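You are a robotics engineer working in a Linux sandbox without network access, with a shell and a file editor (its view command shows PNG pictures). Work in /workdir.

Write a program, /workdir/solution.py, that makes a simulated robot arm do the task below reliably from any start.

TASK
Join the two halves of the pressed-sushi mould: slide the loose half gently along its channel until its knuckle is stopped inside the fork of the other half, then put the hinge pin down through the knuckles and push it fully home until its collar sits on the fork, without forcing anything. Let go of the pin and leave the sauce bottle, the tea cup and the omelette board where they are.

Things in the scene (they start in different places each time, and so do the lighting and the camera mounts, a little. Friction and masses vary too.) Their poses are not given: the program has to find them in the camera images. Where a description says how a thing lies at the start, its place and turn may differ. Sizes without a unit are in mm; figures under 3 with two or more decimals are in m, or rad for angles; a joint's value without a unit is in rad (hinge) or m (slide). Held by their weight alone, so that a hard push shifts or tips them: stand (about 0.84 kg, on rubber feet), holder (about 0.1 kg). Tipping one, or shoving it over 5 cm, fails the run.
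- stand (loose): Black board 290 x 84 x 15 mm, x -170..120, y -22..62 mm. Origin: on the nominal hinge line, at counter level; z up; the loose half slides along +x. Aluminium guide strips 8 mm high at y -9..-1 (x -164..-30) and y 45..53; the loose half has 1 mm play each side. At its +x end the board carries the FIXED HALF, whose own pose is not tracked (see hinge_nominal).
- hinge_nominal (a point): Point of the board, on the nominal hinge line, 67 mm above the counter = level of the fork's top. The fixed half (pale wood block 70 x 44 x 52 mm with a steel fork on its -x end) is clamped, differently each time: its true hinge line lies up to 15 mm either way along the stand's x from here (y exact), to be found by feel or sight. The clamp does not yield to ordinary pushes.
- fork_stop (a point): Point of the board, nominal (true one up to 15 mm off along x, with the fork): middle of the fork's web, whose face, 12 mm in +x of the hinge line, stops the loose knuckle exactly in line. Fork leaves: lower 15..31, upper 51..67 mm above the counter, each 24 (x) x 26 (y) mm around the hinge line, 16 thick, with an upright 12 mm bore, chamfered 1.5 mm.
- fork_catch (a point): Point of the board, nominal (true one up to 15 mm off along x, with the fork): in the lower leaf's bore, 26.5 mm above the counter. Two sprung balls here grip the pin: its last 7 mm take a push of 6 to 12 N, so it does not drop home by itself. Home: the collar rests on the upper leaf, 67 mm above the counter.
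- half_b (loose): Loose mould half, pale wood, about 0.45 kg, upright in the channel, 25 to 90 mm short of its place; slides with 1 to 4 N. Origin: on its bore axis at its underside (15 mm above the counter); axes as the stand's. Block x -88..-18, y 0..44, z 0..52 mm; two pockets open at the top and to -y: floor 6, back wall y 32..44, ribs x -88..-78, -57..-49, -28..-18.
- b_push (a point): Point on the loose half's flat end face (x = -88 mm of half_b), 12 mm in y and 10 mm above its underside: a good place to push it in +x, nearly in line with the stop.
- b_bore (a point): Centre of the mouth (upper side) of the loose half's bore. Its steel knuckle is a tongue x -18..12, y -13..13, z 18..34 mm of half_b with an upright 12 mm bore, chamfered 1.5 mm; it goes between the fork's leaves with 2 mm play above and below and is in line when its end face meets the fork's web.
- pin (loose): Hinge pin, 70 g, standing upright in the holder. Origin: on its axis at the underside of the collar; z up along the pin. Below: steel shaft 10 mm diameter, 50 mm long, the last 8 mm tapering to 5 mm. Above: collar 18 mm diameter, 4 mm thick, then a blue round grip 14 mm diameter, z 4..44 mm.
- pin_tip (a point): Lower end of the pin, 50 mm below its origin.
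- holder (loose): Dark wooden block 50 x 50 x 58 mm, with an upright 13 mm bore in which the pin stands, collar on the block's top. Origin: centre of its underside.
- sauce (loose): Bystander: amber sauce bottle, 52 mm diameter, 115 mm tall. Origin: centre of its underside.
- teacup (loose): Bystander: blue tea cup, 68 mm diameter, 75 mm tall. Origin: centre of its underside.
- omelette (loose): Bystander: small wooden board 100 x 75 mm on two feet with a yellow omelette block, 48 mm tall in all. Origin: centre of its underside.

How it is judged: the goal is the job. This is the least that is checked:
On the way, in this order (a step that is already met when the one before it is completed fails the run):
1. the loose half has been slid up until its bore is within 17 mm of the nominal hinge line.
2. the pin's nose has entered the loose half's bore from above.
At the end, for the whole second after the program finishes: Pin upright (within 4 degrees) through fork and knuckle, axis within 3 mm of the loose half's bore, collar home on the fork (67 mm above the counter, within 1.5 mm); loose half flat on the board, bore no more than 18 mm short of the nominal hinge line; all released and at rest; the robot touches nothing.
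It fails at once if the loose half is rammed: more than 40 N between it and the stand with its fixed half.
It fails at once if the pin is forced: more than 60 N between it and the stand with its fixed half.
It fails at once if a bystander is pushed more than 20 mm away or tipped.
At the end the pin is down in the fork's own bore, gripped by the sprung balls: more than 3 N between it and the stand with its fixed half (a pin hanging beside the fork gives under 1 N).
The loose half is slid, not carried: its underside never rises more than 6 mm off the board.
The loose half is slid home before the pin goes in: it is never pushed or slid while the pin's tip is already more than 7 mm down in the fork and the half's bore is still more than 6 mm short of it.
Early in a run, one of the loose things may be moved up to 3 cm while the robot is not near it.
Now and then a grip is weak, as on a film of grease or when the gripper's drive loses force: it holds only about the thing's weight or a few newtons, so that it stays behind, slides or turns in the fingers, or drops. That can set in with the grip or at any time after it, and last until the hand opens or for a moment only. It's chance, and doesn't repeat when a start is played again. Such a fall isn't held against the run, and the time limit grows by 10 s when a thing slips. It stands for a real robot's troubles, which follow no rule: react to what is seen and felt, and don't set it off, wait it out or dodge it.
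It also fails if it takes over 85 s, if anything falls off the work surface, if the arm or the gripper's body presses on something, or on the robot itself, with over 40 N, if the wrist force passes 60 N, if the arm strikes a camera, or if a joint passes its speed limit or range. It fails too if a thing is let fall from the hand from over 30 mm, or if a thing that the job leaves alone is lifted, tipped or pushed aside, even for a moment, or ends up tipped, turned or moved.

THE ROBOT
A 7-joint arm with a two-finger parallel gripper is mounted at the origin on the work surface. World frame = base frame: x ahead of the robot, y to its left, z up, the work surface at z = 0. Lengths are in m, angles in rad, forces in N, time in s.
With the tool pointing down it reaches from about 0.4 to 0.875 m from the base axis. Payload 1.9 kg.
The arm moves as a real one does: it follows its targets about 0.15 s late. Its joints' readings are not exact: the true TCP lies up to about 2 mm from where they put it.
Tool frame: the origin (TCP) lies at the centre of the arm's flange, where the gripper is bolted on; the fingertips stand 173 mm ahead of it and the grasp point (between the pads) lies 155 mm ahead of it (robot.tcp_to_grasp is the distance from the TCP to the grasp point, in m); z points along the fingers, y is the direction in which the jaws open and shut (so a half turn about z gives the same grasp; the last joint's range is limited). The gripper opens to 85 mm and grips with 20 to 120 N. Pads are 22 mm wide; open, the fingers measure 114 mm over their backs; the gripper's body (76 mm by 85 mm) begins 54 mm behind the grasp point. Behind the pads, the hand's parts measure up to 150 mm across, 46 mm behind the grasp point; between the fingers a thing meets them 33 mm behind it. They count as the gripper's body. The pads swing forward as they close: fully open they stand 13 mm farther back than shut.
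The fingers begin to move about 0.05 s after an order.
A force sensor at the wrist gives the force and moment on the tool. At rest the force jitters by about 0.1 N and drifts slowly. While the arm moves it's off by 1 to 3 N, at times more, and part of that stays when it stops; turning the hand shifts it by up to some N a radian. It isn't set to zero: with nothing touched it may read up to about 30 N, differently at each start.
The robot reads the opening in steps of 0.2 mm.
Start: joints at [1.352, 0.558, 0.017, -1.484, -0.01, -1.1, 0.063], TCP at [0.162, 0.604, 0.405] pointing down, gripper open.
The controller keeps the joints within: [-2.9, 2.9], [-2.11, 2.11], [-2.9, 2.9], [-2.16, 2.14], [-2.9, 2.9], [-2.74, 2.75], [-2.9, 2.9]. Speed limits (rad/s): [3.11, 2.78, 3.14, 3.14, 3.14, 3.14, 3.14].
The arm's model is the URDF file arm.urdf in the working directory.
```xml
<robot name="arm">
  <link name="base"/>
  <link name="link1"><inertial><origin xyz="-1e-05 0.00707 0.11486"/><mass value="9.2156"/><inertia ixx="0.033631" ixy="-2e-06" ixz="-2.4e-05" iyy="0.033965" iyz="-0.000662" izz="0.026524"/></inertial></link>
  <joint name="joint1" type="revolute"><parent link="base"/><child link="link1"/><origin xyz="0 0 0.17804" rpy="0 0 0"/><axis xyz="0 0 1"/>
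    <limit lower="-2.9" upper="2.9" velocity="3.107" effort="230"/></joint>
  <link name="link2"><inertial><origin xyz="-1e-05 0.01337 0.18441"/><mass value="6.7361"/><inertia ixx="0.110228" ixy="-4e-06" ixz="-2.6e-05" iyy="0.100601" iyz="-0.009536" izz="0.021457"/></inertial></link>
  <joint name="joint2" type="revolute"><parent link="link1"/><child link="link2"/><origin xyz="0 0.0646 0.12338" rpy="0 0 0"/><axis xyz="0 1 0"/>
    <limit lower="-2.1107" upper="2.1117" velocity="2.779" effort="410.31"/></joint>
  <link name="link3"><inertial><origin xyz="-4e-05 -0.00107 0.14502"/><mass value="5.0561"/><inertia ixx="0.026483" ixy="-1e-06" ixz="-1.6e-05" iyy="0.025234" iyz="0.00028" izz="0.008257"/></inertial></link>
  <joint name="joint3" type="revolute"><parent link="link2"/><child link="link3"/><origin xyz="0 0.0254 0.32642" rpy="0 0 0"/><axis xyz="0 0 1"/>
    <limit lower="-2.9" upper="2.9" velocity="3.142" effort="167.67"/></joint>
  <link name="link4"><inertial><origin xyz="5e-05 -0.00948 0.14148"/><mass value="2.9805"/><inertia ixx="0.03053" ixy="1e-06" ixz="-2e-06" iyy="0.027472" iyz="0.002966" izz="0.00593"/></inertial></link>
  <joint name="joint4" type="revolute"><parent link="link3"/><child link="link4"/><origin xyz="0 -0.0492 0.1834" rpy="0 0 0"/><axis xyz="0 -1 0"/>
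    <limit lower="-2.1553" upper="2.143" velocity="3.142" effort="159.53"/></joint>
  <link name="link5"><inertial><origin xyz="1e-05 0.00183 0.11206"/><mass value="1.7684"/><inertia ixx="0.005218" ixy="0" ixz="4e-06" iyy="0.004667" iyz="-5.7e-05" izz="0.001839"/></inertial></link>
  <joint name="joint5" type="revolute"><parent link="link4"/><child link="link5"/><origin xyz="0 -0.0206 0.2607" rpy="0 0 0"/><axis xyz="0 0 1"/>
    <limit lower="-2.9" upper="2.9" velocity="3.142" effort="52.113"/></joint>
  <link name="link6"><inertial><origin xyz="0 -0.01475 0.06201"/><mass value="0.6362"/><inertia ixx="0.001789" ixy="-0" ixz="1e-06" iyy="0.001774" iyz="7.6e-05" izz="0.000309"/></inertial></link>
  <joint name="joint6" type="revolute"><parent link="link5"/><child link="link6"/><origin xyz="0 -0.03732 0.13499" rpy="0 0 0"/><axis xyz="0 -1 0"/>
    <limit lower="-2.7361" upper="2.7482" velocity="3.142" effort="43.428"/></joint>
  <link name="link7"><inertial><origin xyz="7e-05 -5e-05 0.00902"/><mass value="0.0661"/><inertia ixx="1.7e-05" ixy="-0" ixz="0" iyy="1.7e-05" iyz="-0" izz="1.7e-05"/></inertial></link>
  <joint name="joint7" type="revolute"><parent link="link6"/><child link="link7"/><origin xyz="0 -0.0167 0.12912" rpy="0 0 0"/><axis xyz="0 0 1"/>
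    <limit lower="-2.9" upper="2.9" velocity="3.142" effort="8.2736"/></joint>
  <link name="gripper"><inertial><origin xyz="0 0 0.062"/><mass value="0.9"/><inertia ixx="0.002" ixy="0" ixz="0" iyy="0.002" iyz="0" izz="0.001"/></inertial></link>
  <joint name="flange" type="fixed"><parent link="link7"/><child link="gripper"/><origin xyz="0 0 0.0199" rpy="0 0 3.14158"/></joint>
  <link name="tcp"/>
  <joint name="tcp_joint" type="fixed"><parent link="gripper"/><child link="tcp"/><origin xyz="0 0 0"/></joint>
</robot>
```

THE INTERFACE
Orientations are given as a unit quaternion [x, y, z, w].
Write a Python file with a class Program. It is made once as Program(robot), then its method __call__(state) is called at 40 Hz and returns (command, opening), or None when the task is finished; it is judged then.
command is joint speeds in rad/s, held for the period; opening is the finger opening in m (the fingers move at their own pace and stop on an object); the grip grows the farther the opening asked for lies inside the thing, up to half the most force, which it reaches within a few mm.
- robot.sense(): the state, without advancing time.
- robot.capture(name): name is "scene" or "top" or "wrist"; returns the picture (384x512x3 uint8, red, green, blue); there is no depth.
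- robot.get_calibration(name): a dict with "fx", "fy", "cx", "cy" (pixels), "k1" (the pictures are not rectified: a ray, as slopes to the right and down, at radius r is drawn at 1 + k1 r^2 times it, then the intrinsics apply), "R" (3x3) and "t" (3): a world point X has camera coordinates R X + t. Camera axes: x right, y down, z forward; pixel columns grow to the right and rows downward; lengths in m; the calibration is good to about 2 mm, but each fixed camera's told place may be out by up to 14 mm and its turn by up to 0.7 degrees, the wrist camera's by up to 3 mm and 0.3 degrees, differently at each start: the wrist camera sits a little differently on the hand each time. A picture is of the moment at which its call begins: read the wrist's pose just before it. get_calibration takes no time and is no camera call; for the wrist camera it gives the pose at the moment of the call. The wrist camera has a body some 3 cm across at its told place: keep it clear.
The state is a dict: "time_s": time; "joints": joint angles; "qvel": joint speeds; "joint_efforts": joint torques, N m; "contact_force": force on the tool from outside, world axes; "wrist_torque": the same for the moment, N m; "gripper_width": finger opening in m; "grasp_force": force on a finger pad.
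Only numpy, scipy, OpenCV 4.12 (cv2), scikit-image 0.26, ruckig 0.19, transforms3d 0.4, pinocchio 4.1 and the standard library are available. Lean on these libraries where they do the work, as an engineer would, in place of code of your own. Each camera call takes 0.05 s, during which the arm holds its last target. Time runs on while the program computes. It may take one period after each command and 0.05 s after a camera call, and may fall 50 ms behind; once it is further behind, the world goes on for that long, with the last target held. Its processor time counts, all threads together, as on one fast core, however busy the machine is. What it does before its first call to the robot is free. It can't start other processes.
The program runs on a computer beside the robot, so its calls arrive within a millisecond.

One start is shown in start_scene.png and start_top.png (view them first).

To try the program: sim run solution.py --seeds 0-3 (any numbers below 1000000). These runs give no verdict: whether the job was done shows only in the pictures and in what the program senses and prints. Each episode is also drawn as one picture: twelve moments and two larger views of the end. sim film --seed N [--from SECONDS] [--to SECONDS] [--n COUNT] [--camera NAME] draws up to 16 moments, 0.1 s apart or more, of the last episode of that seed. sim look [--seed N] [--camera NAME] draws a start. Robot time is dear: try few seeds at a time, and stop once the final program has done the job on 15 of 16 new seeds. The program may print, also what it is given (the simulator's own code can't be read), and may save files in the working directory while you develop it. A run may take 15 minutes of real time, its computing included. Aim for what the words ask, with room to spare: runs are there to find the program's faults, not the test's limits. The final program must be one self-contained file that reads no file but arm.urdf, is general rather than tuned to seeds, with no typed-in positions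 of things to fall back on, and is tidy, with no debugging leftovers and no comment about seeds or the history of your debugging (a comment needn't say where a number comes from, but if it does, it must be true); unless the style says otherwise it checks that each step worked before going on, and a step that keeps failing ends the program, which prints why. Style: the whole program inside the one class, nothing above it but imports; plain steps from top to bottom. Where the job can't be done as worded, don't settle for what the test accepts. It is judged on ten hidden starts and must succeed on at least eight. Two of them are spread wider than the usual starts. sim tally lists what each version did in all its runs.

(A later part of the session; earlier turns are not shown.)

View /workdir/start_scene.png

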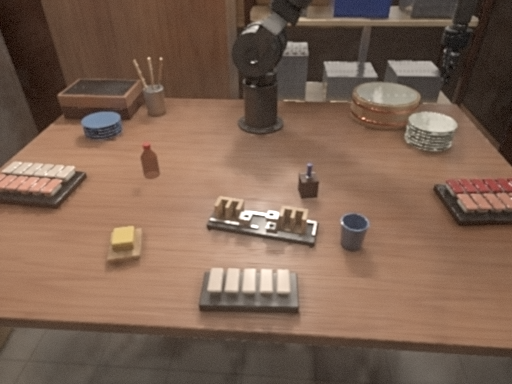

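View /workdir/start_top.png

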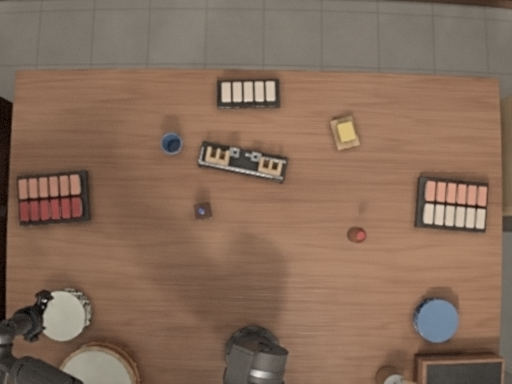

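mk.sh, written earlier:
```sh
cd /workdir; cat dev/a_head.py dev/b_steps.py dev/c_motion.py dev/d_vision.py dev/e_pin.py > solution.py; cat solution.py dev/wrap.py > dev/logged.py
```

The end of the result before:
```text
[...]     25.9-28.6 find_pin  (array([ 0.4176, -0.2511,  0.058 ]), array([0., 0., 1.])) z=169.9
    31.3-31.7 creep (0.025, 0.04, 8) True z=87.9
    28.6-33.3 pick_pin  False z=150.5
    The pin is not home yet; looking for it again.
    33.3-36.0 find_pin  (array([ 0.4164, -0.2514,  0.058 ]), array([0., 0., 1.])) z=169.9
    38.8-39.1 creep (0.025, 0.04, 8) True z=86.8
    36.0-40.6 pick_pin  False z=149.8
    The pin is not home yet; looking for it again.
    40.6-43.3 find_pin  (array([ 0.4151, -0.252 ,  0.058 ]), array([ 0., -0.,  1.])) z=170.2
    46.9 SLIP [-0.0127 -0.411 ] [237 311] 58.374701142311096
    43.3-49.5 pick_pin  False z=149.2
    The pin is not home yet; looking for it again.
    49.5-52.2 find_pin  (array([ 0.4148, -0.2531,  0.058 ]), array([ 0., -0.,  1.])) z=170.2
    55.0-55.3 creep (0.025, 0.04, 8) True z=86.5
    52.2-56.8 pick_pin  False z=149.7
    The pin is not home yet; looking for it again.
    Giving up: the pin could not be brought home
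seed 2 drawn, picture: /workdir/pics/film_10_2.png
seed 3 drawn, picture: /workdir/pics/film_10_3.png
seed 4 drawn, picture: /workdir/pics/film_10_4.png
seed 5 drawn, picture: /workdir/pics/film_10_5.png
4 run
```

```bash
cd /workdir; cat > dev/hand.py <<'E'
import pickle,sys,numpy as np,cv2
R=[]
for tag in sys.argv[1:]:
    D=pickle.load(open(f'dev/run_{tag}.pkl','rb'));L=np.array(D['log']);I=[]
    for i,v in enumerate(D['views']):
        r=L[np.argmin(abs(L[:,0]-v['time']))]
        if .008<r[12]<.0145 and r[13]>1:
            im=cv2.resize(v['image'][190:350,210:290,::-1],None,fx=2,fy=2);cv2.putText(im,'%d %.1f'%(i,v['time']),(5,20),0,.6,(0,255,0),2);I.append(im)
    R.append(np.hstack((I+[I[0]*0]*11)[:11]))
cv2.imwrite('dev/m2.png',np.vstack(R))
E
python3 dev/hand.py 5212 9694 6297 6053; python3 dev/show.py 6053 17 23.5; python3 dev/tab.py 6053 21.5 25.5 4;  python3 dev/tab.py 6053 30.5 33 3; python3 dev/tab.py 6297 22.5 24.6 3
```

View /workdir/dev/m2.png

View /workdir/dev/m.png

```text
21.52 c -393.2 80.5 94.0 m -393.4 80.9 103.4 F 0.0 0.0 0.0 g 35.9 0.0
21.62 c -393.2 80.5 89.0 m -393.8 81.4 98.3 F 0.1 0.8 0.8 g 35.9 0.0
21.72 c -393.2 80.5 84.0 m -394.0 81.6 93.2 F -0.1 0.3 0.1 g 35.9 0.0
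21.82 c -393.2 80.5 84.0 m -394.0 81.7 88.2 F 0.8 -1.1 0.2 g 35.9 0.0
21.92 c -393.2 80.5 84.0 m -394.0 82.1 85.1 F 0.4 0.0 -0.0 g 35.9 0.0
22.02 c -393.2 80.5 84.0 m -393.9 81.9 84.6 F 0.1 -0.2 0.3 g 35.9 0.0
22.12 c -393.2 80.5 84.0 m -393.9 81.8 84.6 F 0.3 -0.1 -0.0 g 33.7 0.0
22.22 c -393.2 80.5 84.0 m -393.9 81.7 84.6 F 0.2 -0.1 -0.0 g 19.0 0.0
22.32 c -393.2 80.5 84.0 m -394.0 81.7 84.6 F 0.3 0.5 6.3 g 12.5 58.5
22.42 c -393.2 80.5 84.0 m -394.0 81.7 84.6 F 0.2 0.3 6.5 g 12.5 58.5
22.57 c -393.2 80.5 86.0 m -393.9 81.7 84.6 F 0.3 0.0 0.2 g 13.8 4.2
22.67 c -393.2 80.5 90.0 m -393.9 81.7 84.6 F 0.5 0.1 -0.1 g 13.8 1.8
22.77 c -393.2 80.5 94.0 m -394.0 81.4 85.5 F 1.0 -0.7 -0.3 g 13.8 1.7
22.87 c -393.2 80.5 98.0 m -394.6 82.4 89.7 F -0.2 0.2 -0.9 g 12.3 58.5
22.97 c -393.2 80.5 102.0 m -394.8 83.2 94.6 F 0.6 0.1 -1.2 g 12.3 58.5
23.07 c -393.2 80.5 106.0 m -394.7 84.1 99.0 F 0.4 -0.7 -1.6 g 12.3 58.5
23.17 c -393.2 80.5 109.0 m -393.6 84.7 102.8 F 0.2 0.9 -1.0 g 12.3 58.5
23.27 c -393.2 80.5 109.0 m -393.0 83.0 106.8 F 0.3 1.3 -0.7 g 12.3 58.5
23.42 c -393.2 80.5 107.5 m -392.7 80.7 109.4 F 0.1 0.2 -0.3 g 12.3 58.6
23.52 c -393.2 80.5 105.5 m -392.7 80.2 109.5 F 0.5 0.6 -0.5 g 12.3 58.6
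23.62 c -393.2 80.5 103.5 m -392.7 80.1 109.5 F -0.1 0.8 -0.5 g 12.3 58.6
23.72 c -393.2 80.5 101.5 m -392.6 80.5 108.1 F -0.3 1.5 -0.9 g 12.3 58.6
23.82 c -393.2 80.5 99.5 m -392.2 79.8 105.2 F 0.0 0.4 -1.6 g 12.3 58.6
23.92 c -393.2 80.5 97.5 m -392.1 79.3 102.4 F 0.5 0.6 -0.5 g 12.3 58.6
24.02 c -393.2 80.5 95.5 m -391.9 78.7 100.1 F -0.4 0.7 -0.3 g 12.3 58.6
24.12 c -393.2 80.5 93.5 m -391.9 78.1 98.1 F -0.6 -0.0 -0.6 g 12.3 58.6
24.22 c -393.2 80.5 91.5 m -392.6 77.8 96.3 F 0.2 1.0 -0.5 g 12.3 58.6
24.32 c -393.2 80.5 89.5 m -393.6 77.7 94.4 F 0.6 0.5 -0.8 g 12.3 58.6
24.42 c -393.2 80.5 87.5 m -393.9 77.3 92.4 F 0.5 -0.0 -0.7 g 12.3 58.6
24.52 c -393.2 80.5 85.5 m -394.0 78.4 90.1 F -0.4 0.2 -1.5 g 12.3 58.6
24.62 c -393.2 80.5 84.0 m -393.6 80.1 87.7 F -0.0 -0.1 -1.0 g 12.3 58.6
24.72 c -393.2 80.5 84.0 m -393.6 80.5 86.4 F 3.2 -1.0 44.4 g 12.5 63.5
24.82 c -393.2 80.5 84.0 m -393.5 80.4 86.3 F 2.2 2.0 47.0 g 12.5 64.0
24.92 c -393.2 80.5 84.0 m -393.3 80.2 85.7 F 1.0 -0.5 -0.6 g 18.3 0.0
25.02 c -393.2 80.5 84.0 m -393.2 80.9 84.7 F 0.2 0.2 0.1 g 33.2 0.0
25.12 c -393.2 80.5 84.0 m -393.1 81.3 84.4 F 0.2 -0.2 0.4 g 35.9 0.0
25.22 c -393.2 80.5 84.0 m -393.1 81.5 84.3 F -0.0 -0.3 0.1 g 35.9 0.0
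25.32 c -393.2 80.5 88.0 m -393.0 81.6 84.3 F 0.1 -0.1 0.0 g 35.9 0.0
25.42 c -393.2 80.5 101.4 m -393.0 81.6 84.3 F 0.4 0.3 0.1 g 35.9 0.0
30.52 c -393.4 79.7 86.5 m -394.3 80.8 95.7 F 0.0 0.0 0.0 g 35.9 0.0
30.59 c -393.4 79.7 84.0 m -394.3 80.8 91.9 F 0.3 -0.8 1.5 g 35.9 0.0
30.67 c -393.4 79.7 84.0 m -394.2 80.9 88.2 F 0.7 -0.6 0.5 g 35.9 0.0
30.74 c -393.4 79.7 84.0 m -394.2 81.2 85.6 F 0.1 -1.0 -0.1 g 35.9 0.0
30.82 c -393.4 79.7 84.0 m -394.2 81.2 84.6 F -0.2 -0.5 0.1 g 35.9 0.0
30.89 c -393.4 79.7 84.0 m -394.1 81.0 84.6 F -0.4 -0.4 0.1 g 35.9 0.0
30.97 c -393.4 79.7 84.0 m -394.1 80.9 84.6 F -0.3 -0.5 -0.2 g 33.7 0.0
31.04 c -393.4 79.7 84.0 m -394.1 80.9 84.6 F -0.3 -0.5 -0.2 g 22.7 0.0
31.12 c -393.4 79.7 84.0 m -394.2 80.9 84.6 F -0.2 -0.1 6.1 g 12.5 59.4
31.19 c -393.4 79.7 84.0 m -394.2 80.9 84.6 F -0.3 -0.4 6.6 g 12.5 58.4
31.27 c -393.4 79.7 84.0 m -394.2 80.9 84.6 F -0.3 -0.4 6.3 g 12.5 58.4
31.34 c -393.4 79.7 85.0 m -394.1 80.9 84.6 F -0.3 -0.5 6.4 g 12.5 58.4
31.47 c -393.4 79.7 88.0 m -394.1 80.9 84.6 F -0.3 -0.5 6.3 g 12.5 58.4
31.54 c -393.4 79.7 91.0 m -394.1 80.9 84.6 F -0.4 -0.4 6.3 g 12.5 58.4
31.62 c -393.4 79.7 94.0 m -394.1 80.6 85.3 F -0.4 -0.7 -1.6 g 12.5 58.3
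31.69 c -393.4 79.7 86.9 m -394.9 81.3 87.9 F -0.8 -1.3 -1.4 g 12.5 58.4
31.77 c -393.4 79.7 86.9 m -394.7 81.2 90.2 F -0.8 -0.8 -0.3 g 12.5 58.4
31.84 c -393.4 79.7 86.4 m -394.8 81.2 90.2 F -0.5 -0.6 -0.0 g 12.5 58.4
31.97 c -393.4 79.7 84.9 m -394.8 81.4 89.8 F -0.2 -1.0 -0.4 g 12.5 58.4
32.04 c -393.4 79.7 83.9 m -394.4 81.4 88.7 F -0.2 -0.2 -0.2 g 12.5 58.4
32.12 c -393.4 79.7 83.9 m -393.8 81.5 86.9 F -0.2 -0.2 -1.2 g 12.5 58.4
32.19 c -393.4 79.7 83.9 m -393.5 81.7 85.4 F -0.1 -0.5 -1.0 g 12.5 58.4
32.27 c -393.4 79.7 83.9 m -393.8 81.6 84.7 F 0.5 -0.3 3.2 g 12.5 58.4
32.34 c -393.4 79.7 83.9 m -393.7 81.5 84.5 F -0.1 -1.0 0.6 g 18.5 0.0
32.42 c -393.4 79.7 83.9 m -393.9 81.3 84.5 F -0.6 -0.5 0.3 g 29.4 0.0
32.49 c -393.4 79.7 83.9 m -393.9 81.2 84.5 F -0.4 -0.4 0.2 g 35.9 0.0
32.57 c -393.4 79.7 83.9 m -393.9 81.2 84.5 F -0.4 -0.5 0.3 g 35.9 0.0
32.64 c -393.4 79.7 83.9 m -393.9 81.1 84.5 F -0.4 -0.4 0.1 g 35.9 0.0
32.72 c -393.4 79.7 86.0 m -393.8 81.0 84.5 F -0.4 -0.2 -0.2 g 35.9 0.0
32.79 c -393.4 79.7 93.4 m -393.4 80.9 84.5 F -0.5 -0.7 -0.2 g 35.9 0.0
32.87 c -393.4 79.7 106.0 m -393.0 80.6 84.7 F -0.1 -1.4 -1.3 g 35.9 0.0
32.94 c -393.4 79.7 121.9 m -393.2 82.5 89.3 F -0.3 -0.9 -1.6 g 35.9 0.0
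22.51 c -429.6 -70.5 89.0 m -428.3 -69.8 98.5 F 0.0 0.0 0.0 g 35.9 0.0
22.58 c -429.6 -70.5 85.2 m -428.1 -69.9 94.7 F -0.4 -0.3 -0.3 g 35.9 0.0
22.66 c -429.6 -70.5 84.0 m -428.1 -69.9 90.9 F -0.1 0.4 -0.1 g 35.9 0.0
22.73 c -429.6 -70.5 84.0 m -428.7 -69.7 87.4 F -0.6 0.6 0.8 g 35.9 0.0
22.81 c -429.6 -70.5 84.0 m -429.5 -69.3 85.3 F -0.4 1.2 0.5 g 35.9 0.0
22.88 c -429.6 -70.5 84.0 m -430.0 -69.2 84.8 F -0.8 0.0 0.3 g 35.9 0.0
22.96 c -429.6 -70.5 84.0 m -430.3 -69.3 84.8 F -0.4 -0.1 0.1 g 35.9 0.0
23.03 c -429.6 -70.5 84.0 m -430.5 -69.3 84.8 F -0.3 0.1 0.2 g 30.1 0.0
23.11 c -429.6 -70.5 84.0 m -430.2 -69.3 84.6 F -0.4 0.3 0.2 g 19.0 0.0
23.18 c -429.6 -70.5 84.0 m -430.0 -69.4 84.5 F -0.7 0.9 7.1 g 12.5 58.4
23.26 c -429.6 -70.5 84.0 m -430.0 -69.4 84.5 F -1.2 1.0 7.1 g 12.5 58.5
23.33 c -429.6 -70.5 84.0 m -430.0 -69.4 84.5 F -0.9 0.7 7.2 g 12.5 58.5
23.46 c -429.6 -70.5 86.0 m -430.0 -69.4 84.5 F -1.1 1.0 7.2 g 12.5 58.5
23.53 c -429.6 -70.5 89.0 m -430.0 -69.4 84.5 F -1.0 1.1 7.2 g 12.5 58.5
23.61 c -429.6 -70.5 92.0 m -430.0 -69.4 84.5 F -1.1 0.9 6.9 g 12.5 58.5
23.68 c -429.6 -70.5 95.0 m -429.9 -69.7 85.1 F -0.7 0.4 0.2 g 12.5 58.3
23.76 c -429.6 -70.5 98.0 m -429.7 -68.9 87.7 F -0.8 0.5 -0.5 g 12.5 58.4
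23.83 c -429.6 -70.5 101.0 m -430.0 -68.1 91.5 F -0.4 -0.8 0.4 g 12.5 58.4
23.91 c -429.6 -70.5 104.0 m -430.1 -67.5 95.4 F -0.4 -0.8 -0.9 g 12.5 58.4
23.98 c -429.6 -70.5 97.8 m -430.2 -66.7 98.9 F -0.8 0.2 -0.8 g 12.5 58.4
24.06 c -429.6 -70.5 97.8 m -430.3 -67.3 100.9 F 0.2 -0.5 0.6 g 12.5 58.4
24.13 c -429.6 -70.5 97.3 m -430.3 -68.4 101.3 F -0.4 0.1 -0.3 g 12.5 58.4
24.26 c -429.6 -70.5 95.8 m -430.5 -69.3 101.2 F -0.2 0.6 -0.5 g 12.5 58.4
24.33 c -429.6 -70.5 94.3 m -430.6 -69.2 100.0 F -0.3 0.4 -0.6 g 12.5 58.4
24.41 c -429.6 -70.5 92.8 m -430.9 -69.1 98.2 F -0.5 0.7 -0.6 g 12.5 58.4
24.48 c -429.6 -70.5 91.3 m -430.6 -69.7 96.0 F -0.1 -0.0 -1.1 g 12.5 58.4
24.56 c -429.6 -70.5 89.8 m -430.5 -70.0 94.1 F 0.3 0.9 -0.8 g 12.5 58.4
```

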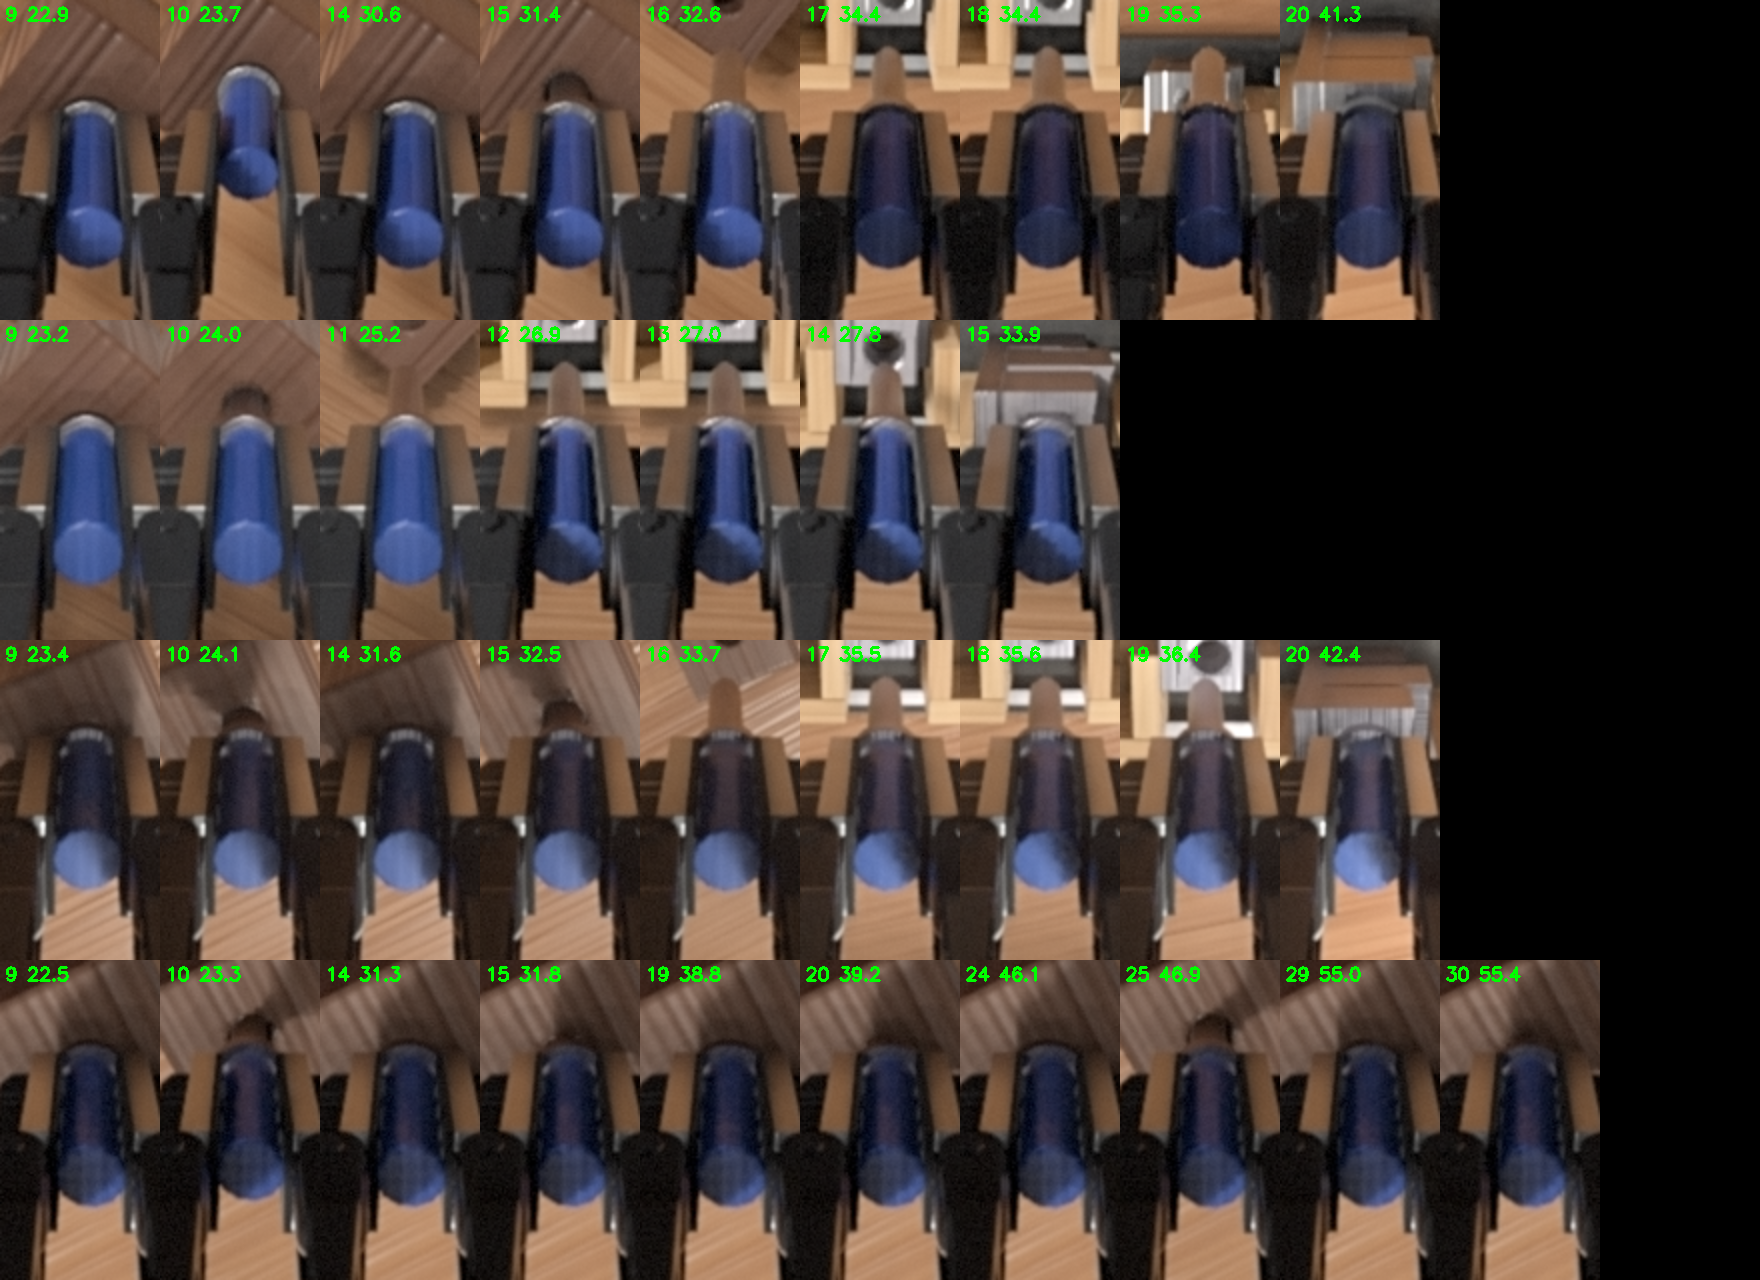

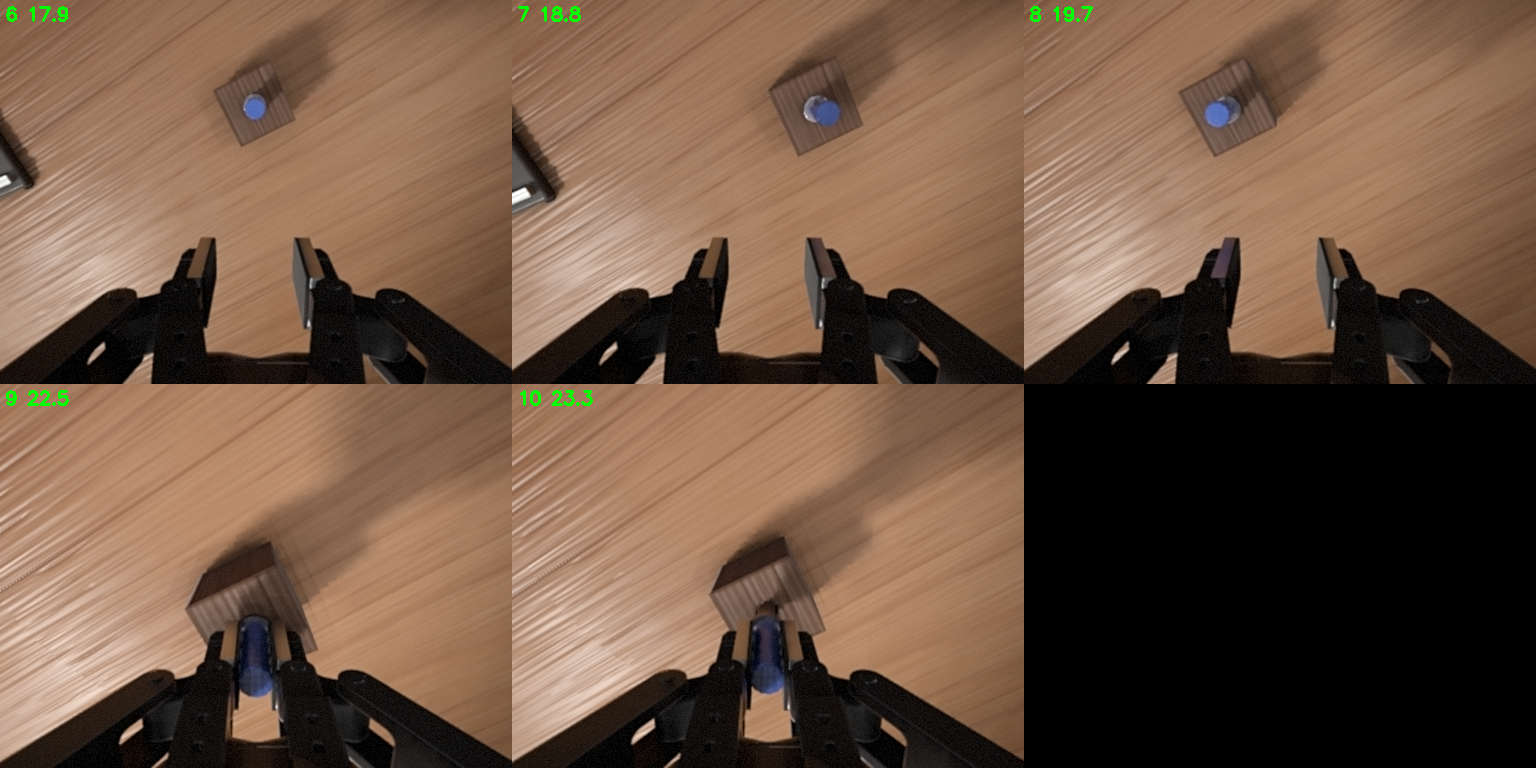

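```bash
cd /workdir; cat > dev/sub.py <<'E'
def sub(f,*p):
    s=open(f).read()
    for a,b in zip(p[::2],p[1::2]):
        assert s.count(a)==1,(s.count(a),a); s=s.replace(a,b)
    open(f,'w').write(s)
E
PYTHONPATH=dev python3 - <<'E'
from sub import sub
sub('dev/e_pin.py','''        red, _, blue = view["image"][:, column - 6:column + 7].mean(1).T
        runs, _ = label(blue - red > 0.09 * (blue + red + 40))
        lengths = np.bincount(runs, weights=runs > 0)
        if lengths.max() < 25:
            return None
        return np.flatnonzero(runs == lengths.argmax())[[0, -1]]
''','''        red, green, blue = view["image"][:, column - 7:column + 8].mean(1).T
        runs, _ = label(binary_closing(blue - green > 0.05 * (blue + green + 40), np.ones(15)))
        indigo = np.bincount(runs, weights=(runs > 0) * (blue + red - 2 * green))
        if indigo.max() < 200:
            return None
        return np.flatnonzero(runs == indigo.argmax())[[0, -1]]
''','''        if abs(rows - self.grasped_rows).max() <= 2:
''','''        jitter = np.array([3.0, 1.0])               # the collar end mirrors its surroundings
        if (abs(rows - self.grasped_rows) <= 2 * jitter).all():
''',"np.r_[rows_for(slip) - wanted, slip","np.r_[(rows_for(slip) - wanted) / jitter, slip","np.array([0.01, 0.1])","np.array([0.01, 0.06])")
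sub('dev/a_head.py',"import label","import binary_closing, label")
sub('dev/b_steps.py',"stuck = yield from self.creep(self.UP, 0.025, 0.04, 8)","stuck = yield from self.creep(self.UP, 0.025, 0.03, 20)",
"height + max(slip[0], 0), 0.02, 4","height + max(slip[0], 0) + 0.005, 0.025, 4")
sub('dev/wrap.py',"st['wrist_torque']])","st['wrist_torque'],s.joints,st['joints']])")
E
sh dev/mk.sh; cat > dev/t4.py <<'E'
import pickle,sys,time,numpy as np,cv2,pinocchio
exec(open('solution.py').read())
for tag in sys.argv[1:]:
    D=pickle.load(open(f'dev/run_{tag}.pkl','rb'));L=np.array(D['log'])
    P=Program.__new__(Program);P.mount_error=D['mount']
    for i,v in enumerate(D['views']):
        r=L[np.argmin(abs(L[:,0]-v['time']))]
        if .008<r[12]<.0145 and r[13]>1: print(i,P.grip_rows(dict(v,hand=pinocchio.SE3(v['hand']),image=v['image'].astype(np.float32))),end=' ')
    print()
E
python3 dev/t4.py 5212 9694 6297 6053 s3; python3 dev/tab.py 6297 36.5 43 14;  python3 dev/tab.py 9694 28 34.4 14; sim run dev/logged.py --seeds 5-7
```

```text
9 [245 322] 10 [227 287] 14 [246 322] 15 [245 322] 16 [245 322] 17 [245 322] 18 [245 322] 19 [245 322] 20 [244 322] 
9 [243 321] 10 [243 321] 11 [243 321] 12 [243 319] 13 [243 319] 14 [243 318] 15 [243 318] 
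9 [240 313] 10 [240 313] 14 [241 314] 15 [240 314] 16 [260 314] 17 [241 314] 18 [241 314] 19 [251 314] 20 [240 314] 
9 [235 311] 10 [233 308] 14 [235 311] 15 [235 311] 19 [234 312] 20 [235 312] 24 [235 312] 25 [235 312] 29 [235 312] 30 [235 312] 
7 None 11 None 17 [248 325] 18 [248 325] 19 [248 325] 20 [247 324] 21 [247 324] 
36.51 c -0.0 0.8 165.5 m 1.5 1.2 168.5 F 0.0 0.0 0.0 g 12.5 58.4
36.86 c -0.0 0.8 151.5 m 0.3 0.9 153.8 F -0.4 0.1 -0.3 g 12.5 58.4
37.21 c -0.0 0.8 148.8 m 0.9 0.4 151.6 F 0.4 -0.0 -0.1 g 12.5 58.4
37.56 c -0.0 0.8 144.6 m 0.8 0.9 147.1 F 0.3 0.2 0.1 g 12.5 58.4
37.91 c -0.0 0.8 140.4 m 0.4 0.5 142.9 F -0.4 0.4 -0.3 g 12.5 58.4
38.26 c -0.0 0.8 136.2 m 0.6 0.6 138.7 F 0.1 0.0 0.3 g 12.5 58.4
38.61 c -0.0 0.8 132.0 m 0.9 0.8 134.5 F -0.2 -0.2 0.0 g 12.5 58.4
38.96 c -0.0 0.8 125.4 m 0.5 0.5 129.3 F -0.3 0.3 -0.1 g 12.5 58.4
39.31 c -0.0 0.8 118.4 m 0.1 0.3 122.5 F 0.5 0.3 0.1 g 12.5 58.4
39.66 c -0.0 0.8 111.4 m 0.1 0.3 115.6 F 0.2 -0.1 0.2 g 12.5 58.4
40.01 c -0.0 0.8 104.4 m 0.1 0.3 108.6 F 0.1 0.1 0.6 g 12.5 58.4
40.36 c -0.0 0.8 101.1 m -0.0 0.3 102.8 F 0.1 -0.0 0.5 g 12.5 58.4
40.71 c -0.0 0.8 99.4 m 0.1 0.2 101.2 F 0.1 -0.0 0.4 g 12.5 58.4
41.06 c -0.0 0.8 97.6 m 0.1 0.3 99.4 F 0.1 0.4 0.4 g 12.5 58.4
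41.41 c -0.0 0.8 95.9 m 0.1 0.2 97.7 F -0.2 0.7 3.5 g 12.5 58.4
41.76 c -0.0 0.8 94.1 m 0.0 0.3 95.8 F -0.2 1.0 3.3 g 12.5 58.5
42.11 c -0.0 0.8 92.4 m 0.2 0.0 94.2 F -0.6 0.9 3.8 g 12.5 58.9
42.51 c -0.0 0.8 93.6 m 0.4 0.1 93.3 F 0.3 0.5 0.5 g 18.5 0.0
42.86 c -0.0 0.8 94.6 m 0.4 0.0 93.4 F 0.2 -0.2 1.2 g 35.9 0.0
28.02 c -0.0 0.9 156.8 m 0.6 -0.1 170.0 F 0.0 0.0 0.0 g 12.5 58.4
28.37 c -0.0 0.9 153.3 m 0.0 0.9 153.3 F 0.4 0.1 0.4 g 12.5 58.4
28.72 c -0.0 0.9 149.1 m 0.1 0.2 152.6 F 0.5 -0.0 -0.1 g 12.5 58.4
29.07 c -0.0 0.9 144.9 m -0.4 0.5 147.7 F -0.1 -0.1 0.1 g 12.5 58.4
29.42 c -0.0 0.9 140.7 m -0.3 0.5 143.5 F 0.2 -0.2 0.7 g 12.5 58.4
29.77 c -0.0 0.9 136.5 m -0.2 0.6 139.3 F 0.5 0.5 0.3 g 12.5 58.4
30.12 c 0.0 1.0 131.7 m -0.1 1.0 135.0 F 1.0 3.2 1.2 g 12.5 58.4
30.47 c 0.0 1.3 124.7 m -0.2 1.0 128.7 F 0.3 4.5 0.7 g 12.5 58.5
30.82 c 0.0 1.8 117.7 m -0.2 1.1 121.8 F 1.6 4.4 1.6 g 12.5 58.5
31.17 c 0.1 2.0 110.7 m -0.2 1.2 114.9 F 0.9 3.5 0.9 g 12.5 58.5
31.52 c 0.1 2.0 104.1 m -0.2 1.2 107.9 F 1.7 1.9 0.3 g 12.5 58.5
31.87 c 0.1 2.0 102.3 m -0.3 1.3 104.0 F 0.1 1.5 0.7 g 12.5 58.5
32.22 c 0.0 2.0 100.6 m -0.2 1.5 102.2 F 0.2 2.0 1.0 g 12.5 58.5
32.57 c 0.0 2.0 98.8 m 0.6 1.8 100.1 F 0.3 3.2 1.6 g 12.5 58.6
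32.92 c 0.0 2.2 97.1 m 0.5 1.9 98.3 F 0.2 4.9 3.2 g 12.5 58.6
33.27 c 0.0 2.7 95.3 m 0.5 2.0 96.6 F 1.1 4.3 2.4 g 12.5 58.6
33.62 c 0.0 2.8 93.6 m 0.5 2.0 95.0 F 1.2 3.2 3.5 g 12.5 58.9
34.02 c 0.0 2.8 93.9 m 0.4 1.9 93.8 F 1.8 3.9 22.0 g 12.5 60.7
34.37 c 0.0 2.8 93.9 m 0.2 1.6 93.7 F 0.3 -0.2 0.9 g 35.9 0.0
seed 5: ran (43.88 s, 0.45 s of it while the program computed)
  peaks (forces smoothed over 0.04 s; joint_speed as a share of its limit): {'wrist_N': 20.25, 'joint_speed': 0.65}
  printed:
    tag 6053
    2.3 fit True [ 547.   128.3 1446.    13.1  -48.     0.    -2.9]  ([[0.69, 0.95, 0.84]], [[234, 188, 183]])
    7.2 fit True [ 545.9  129.2 1445.8   14.   -48.8    0.1   -3.7] [ 1.  -0.7  0.9  2.9 -1.9 -1.2] ([[0.72, 0.78, 0.74], [0.69, 0.87, 0.85], [0.73, 0.88, 0.85]], [[180, 169, 172], [134, 107, 125], [205, 170, 175]])
    12.8-13.7 creep (0.0045, 0.004, 2.0) True z=54.0
    16.1 fit True [ 545.9  129.2 1445.2   14.    -0.4    0.    -3.8]  ([[0.77, 0.91, 0.98]], [[260, 170, 133]])
    16.1-19.7 find_pin  (array([ 0.4169, -0.2508,  0.058 ]), array([0., 0., 1.])) z=169.9
    19.7-24.7 pick_pin  True z=204.1
    26.6 fit True [ 545.6  128.6 1443.3   13.5   -0.5   -0.1    0.7]  ([[0.61, 0.94, 0.95]], [[110, 177, 123]])
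    31.1-33.4 creep (np.float64(0.012900000000000328), 0.005, 16.0, True) True z=93.8
    33.4 SLIP [0.0015 0.0955] [235 311] 60.343050956726074
    24.7-34.5 insert_pin  False z=155.5
    The pin is not home yet; looking for it again.
    34.5-37.1 find_pin  (array([0.5461, 0.1274, 0.0716]), array([ 0., -0.,  1.])) z=170.1
    38.5-41.2 creep (np.float64(0.020571107517751958), 0.006, 16.0, False) True z=130.3
    37.1-41.7 press_pin  True z=159.3
    The hinge is pinned.
seed 6: ran (54.1 s, 0.5 s of it while the program computed)
  peaks (forces smoothed over 0.04 s; joint_speed as a share of its limit): {'wrist_N': 20.48, 'joint_speed': 0.65}
  printed:
    tag 3130
    2.5 fit True [ 561.8   42.4 1503.8  -15.2  -69.7    0.   -15.4]  ([[0.73, 0.82, 0.7]], [[238, 178, 183]])
    7.3 fit True [ 563.2   41.4 1504.3  -16.3  -67.6   -0.1   -3.4] [ 0.2  1.4 -2.3 -2.  -0.4 -0.3] ([[0.64, 0.76, 0.67], [0.65, 0.77, 0.81], [0.73, 0.89, 0.83]], [[135, 155, 88], [140, 132, 109], [233, 170, 175]])
    13.8-14.6 creep (0.0045, 0.004, 2.0) True z=54.2
    17.1 fit True [ 563.3   41.8 1503.6  -12.7   -0.1   -0.1   -0.8]  ([[0.75, 0.89, 0.86]], [[251, 170, 133]])
    17.1-20.6 find_pin  (array([ 0.3768, -0.2338,  0.058 ]), array([ 0., -0.,  1.])) z=170.5
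    24.4 SLIP [0. 0.] [246 321] 10.726119428873062
    20.6-26.4 pick_pin  False z=149.7
    The pin is not home yet; looking for it again.
    26.4-29.1 find_pin  (array([ 0.3768, -0.2348,  0.058 ]), array([ 0., -0.,  1.])) z=170.6
    29.1-34.1 pick_pin  True z=203.8
    35.8 fit True [ 563.4   41.1 1501.1  -15.    -0.2   -0.2    1.9]  ([[0.55, 0.94, 0.86]], [[110, 177, 123]])
    40.4-42.6 creep (np.float64(0.012900000000000328), 0.005, 16.0, True) True z=93.5
    42.6 SLIP [ 0.003  -0.0212] [246 321] 60.370895862579346
    34.1-43.7 insert_pin  False z=155.6
    The pin is not home yet; looking for it again.
    43.7-46.4 find_pin  (array([0.563 , 0.039 , 0.0781]), array([0., 0., 1.])) z=170.3
    47.7-51.4 creep (np.float64(0.02712630654415213), 0.006, 16.0, False) True z=130.3
    46.4-51.9 press_pin  True z=159.0
    The hinge is pinned.
seed 7: ran (36.09 s, 0.49 s of it while the program computed)
  peaks (forces smoothed over 0.04 s; joint_speed as a share of its limit): {'wrist_N': 19.63, 'joint_speed': 0.64}
  printed:
    tag 9552
    2.5 fit True [ 622.1    2.5 1416.8    6.   -39.    -0.3   -0. ]  ([[0.65, 0.72, 0.95]], [[251, 178, 193]])
    7.3 fit True [ 623.5    0.7 1414.8    6.5  -38.7   -0.2    3. ] [-1.6  0.8 -0.1 -2.8  0.4 -0.1] ([[0.6, 0.88, 0.82], [0.81, 0.86, 0.91], [0.62, 0.9, 0.91]], [[154, 163, 154], [143, 126, 141], [249, 170, 175]])
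    12.6-13.5 creep (0.0045, 0.004, 2.0) True z=54.4
    15.9 fit True [ 623.7    0.7 1414.2    6.5   -0.4   -0.8   -3.2]  ([[0.71, 0.88, 0.96]], [[259, 170, 142]])
    15.9-19.3 find_pin  (array([ 0.4027, -0.2246,  0.058 ]), array([-0., -0.,  1.])) z=170.5
    19.3-24.3 pick_pin  True z=203.9
    26.0 fit True [ 623.4   -0.2 1412.4    5.2   -0.4   -0.7    0.4]  ([[0.56, 0.92, 0.95]], [[105, 177, 123]])
    30.6-32.8 creep (np.float64(0.012900000000000342), 0.005, 16.0, True) True z=93.6
    24.3-33.9 insert_pin  True z=157.9
    The hinge is pinned.
seed 5 drawn, picture: /workdir/pics/film_13_5.png
seed 6 drawn, picture: /workdir/pics/film_13_6.png
seed 7 drawn, picture: /workdir/pics/film_13_7.png
3 run
```

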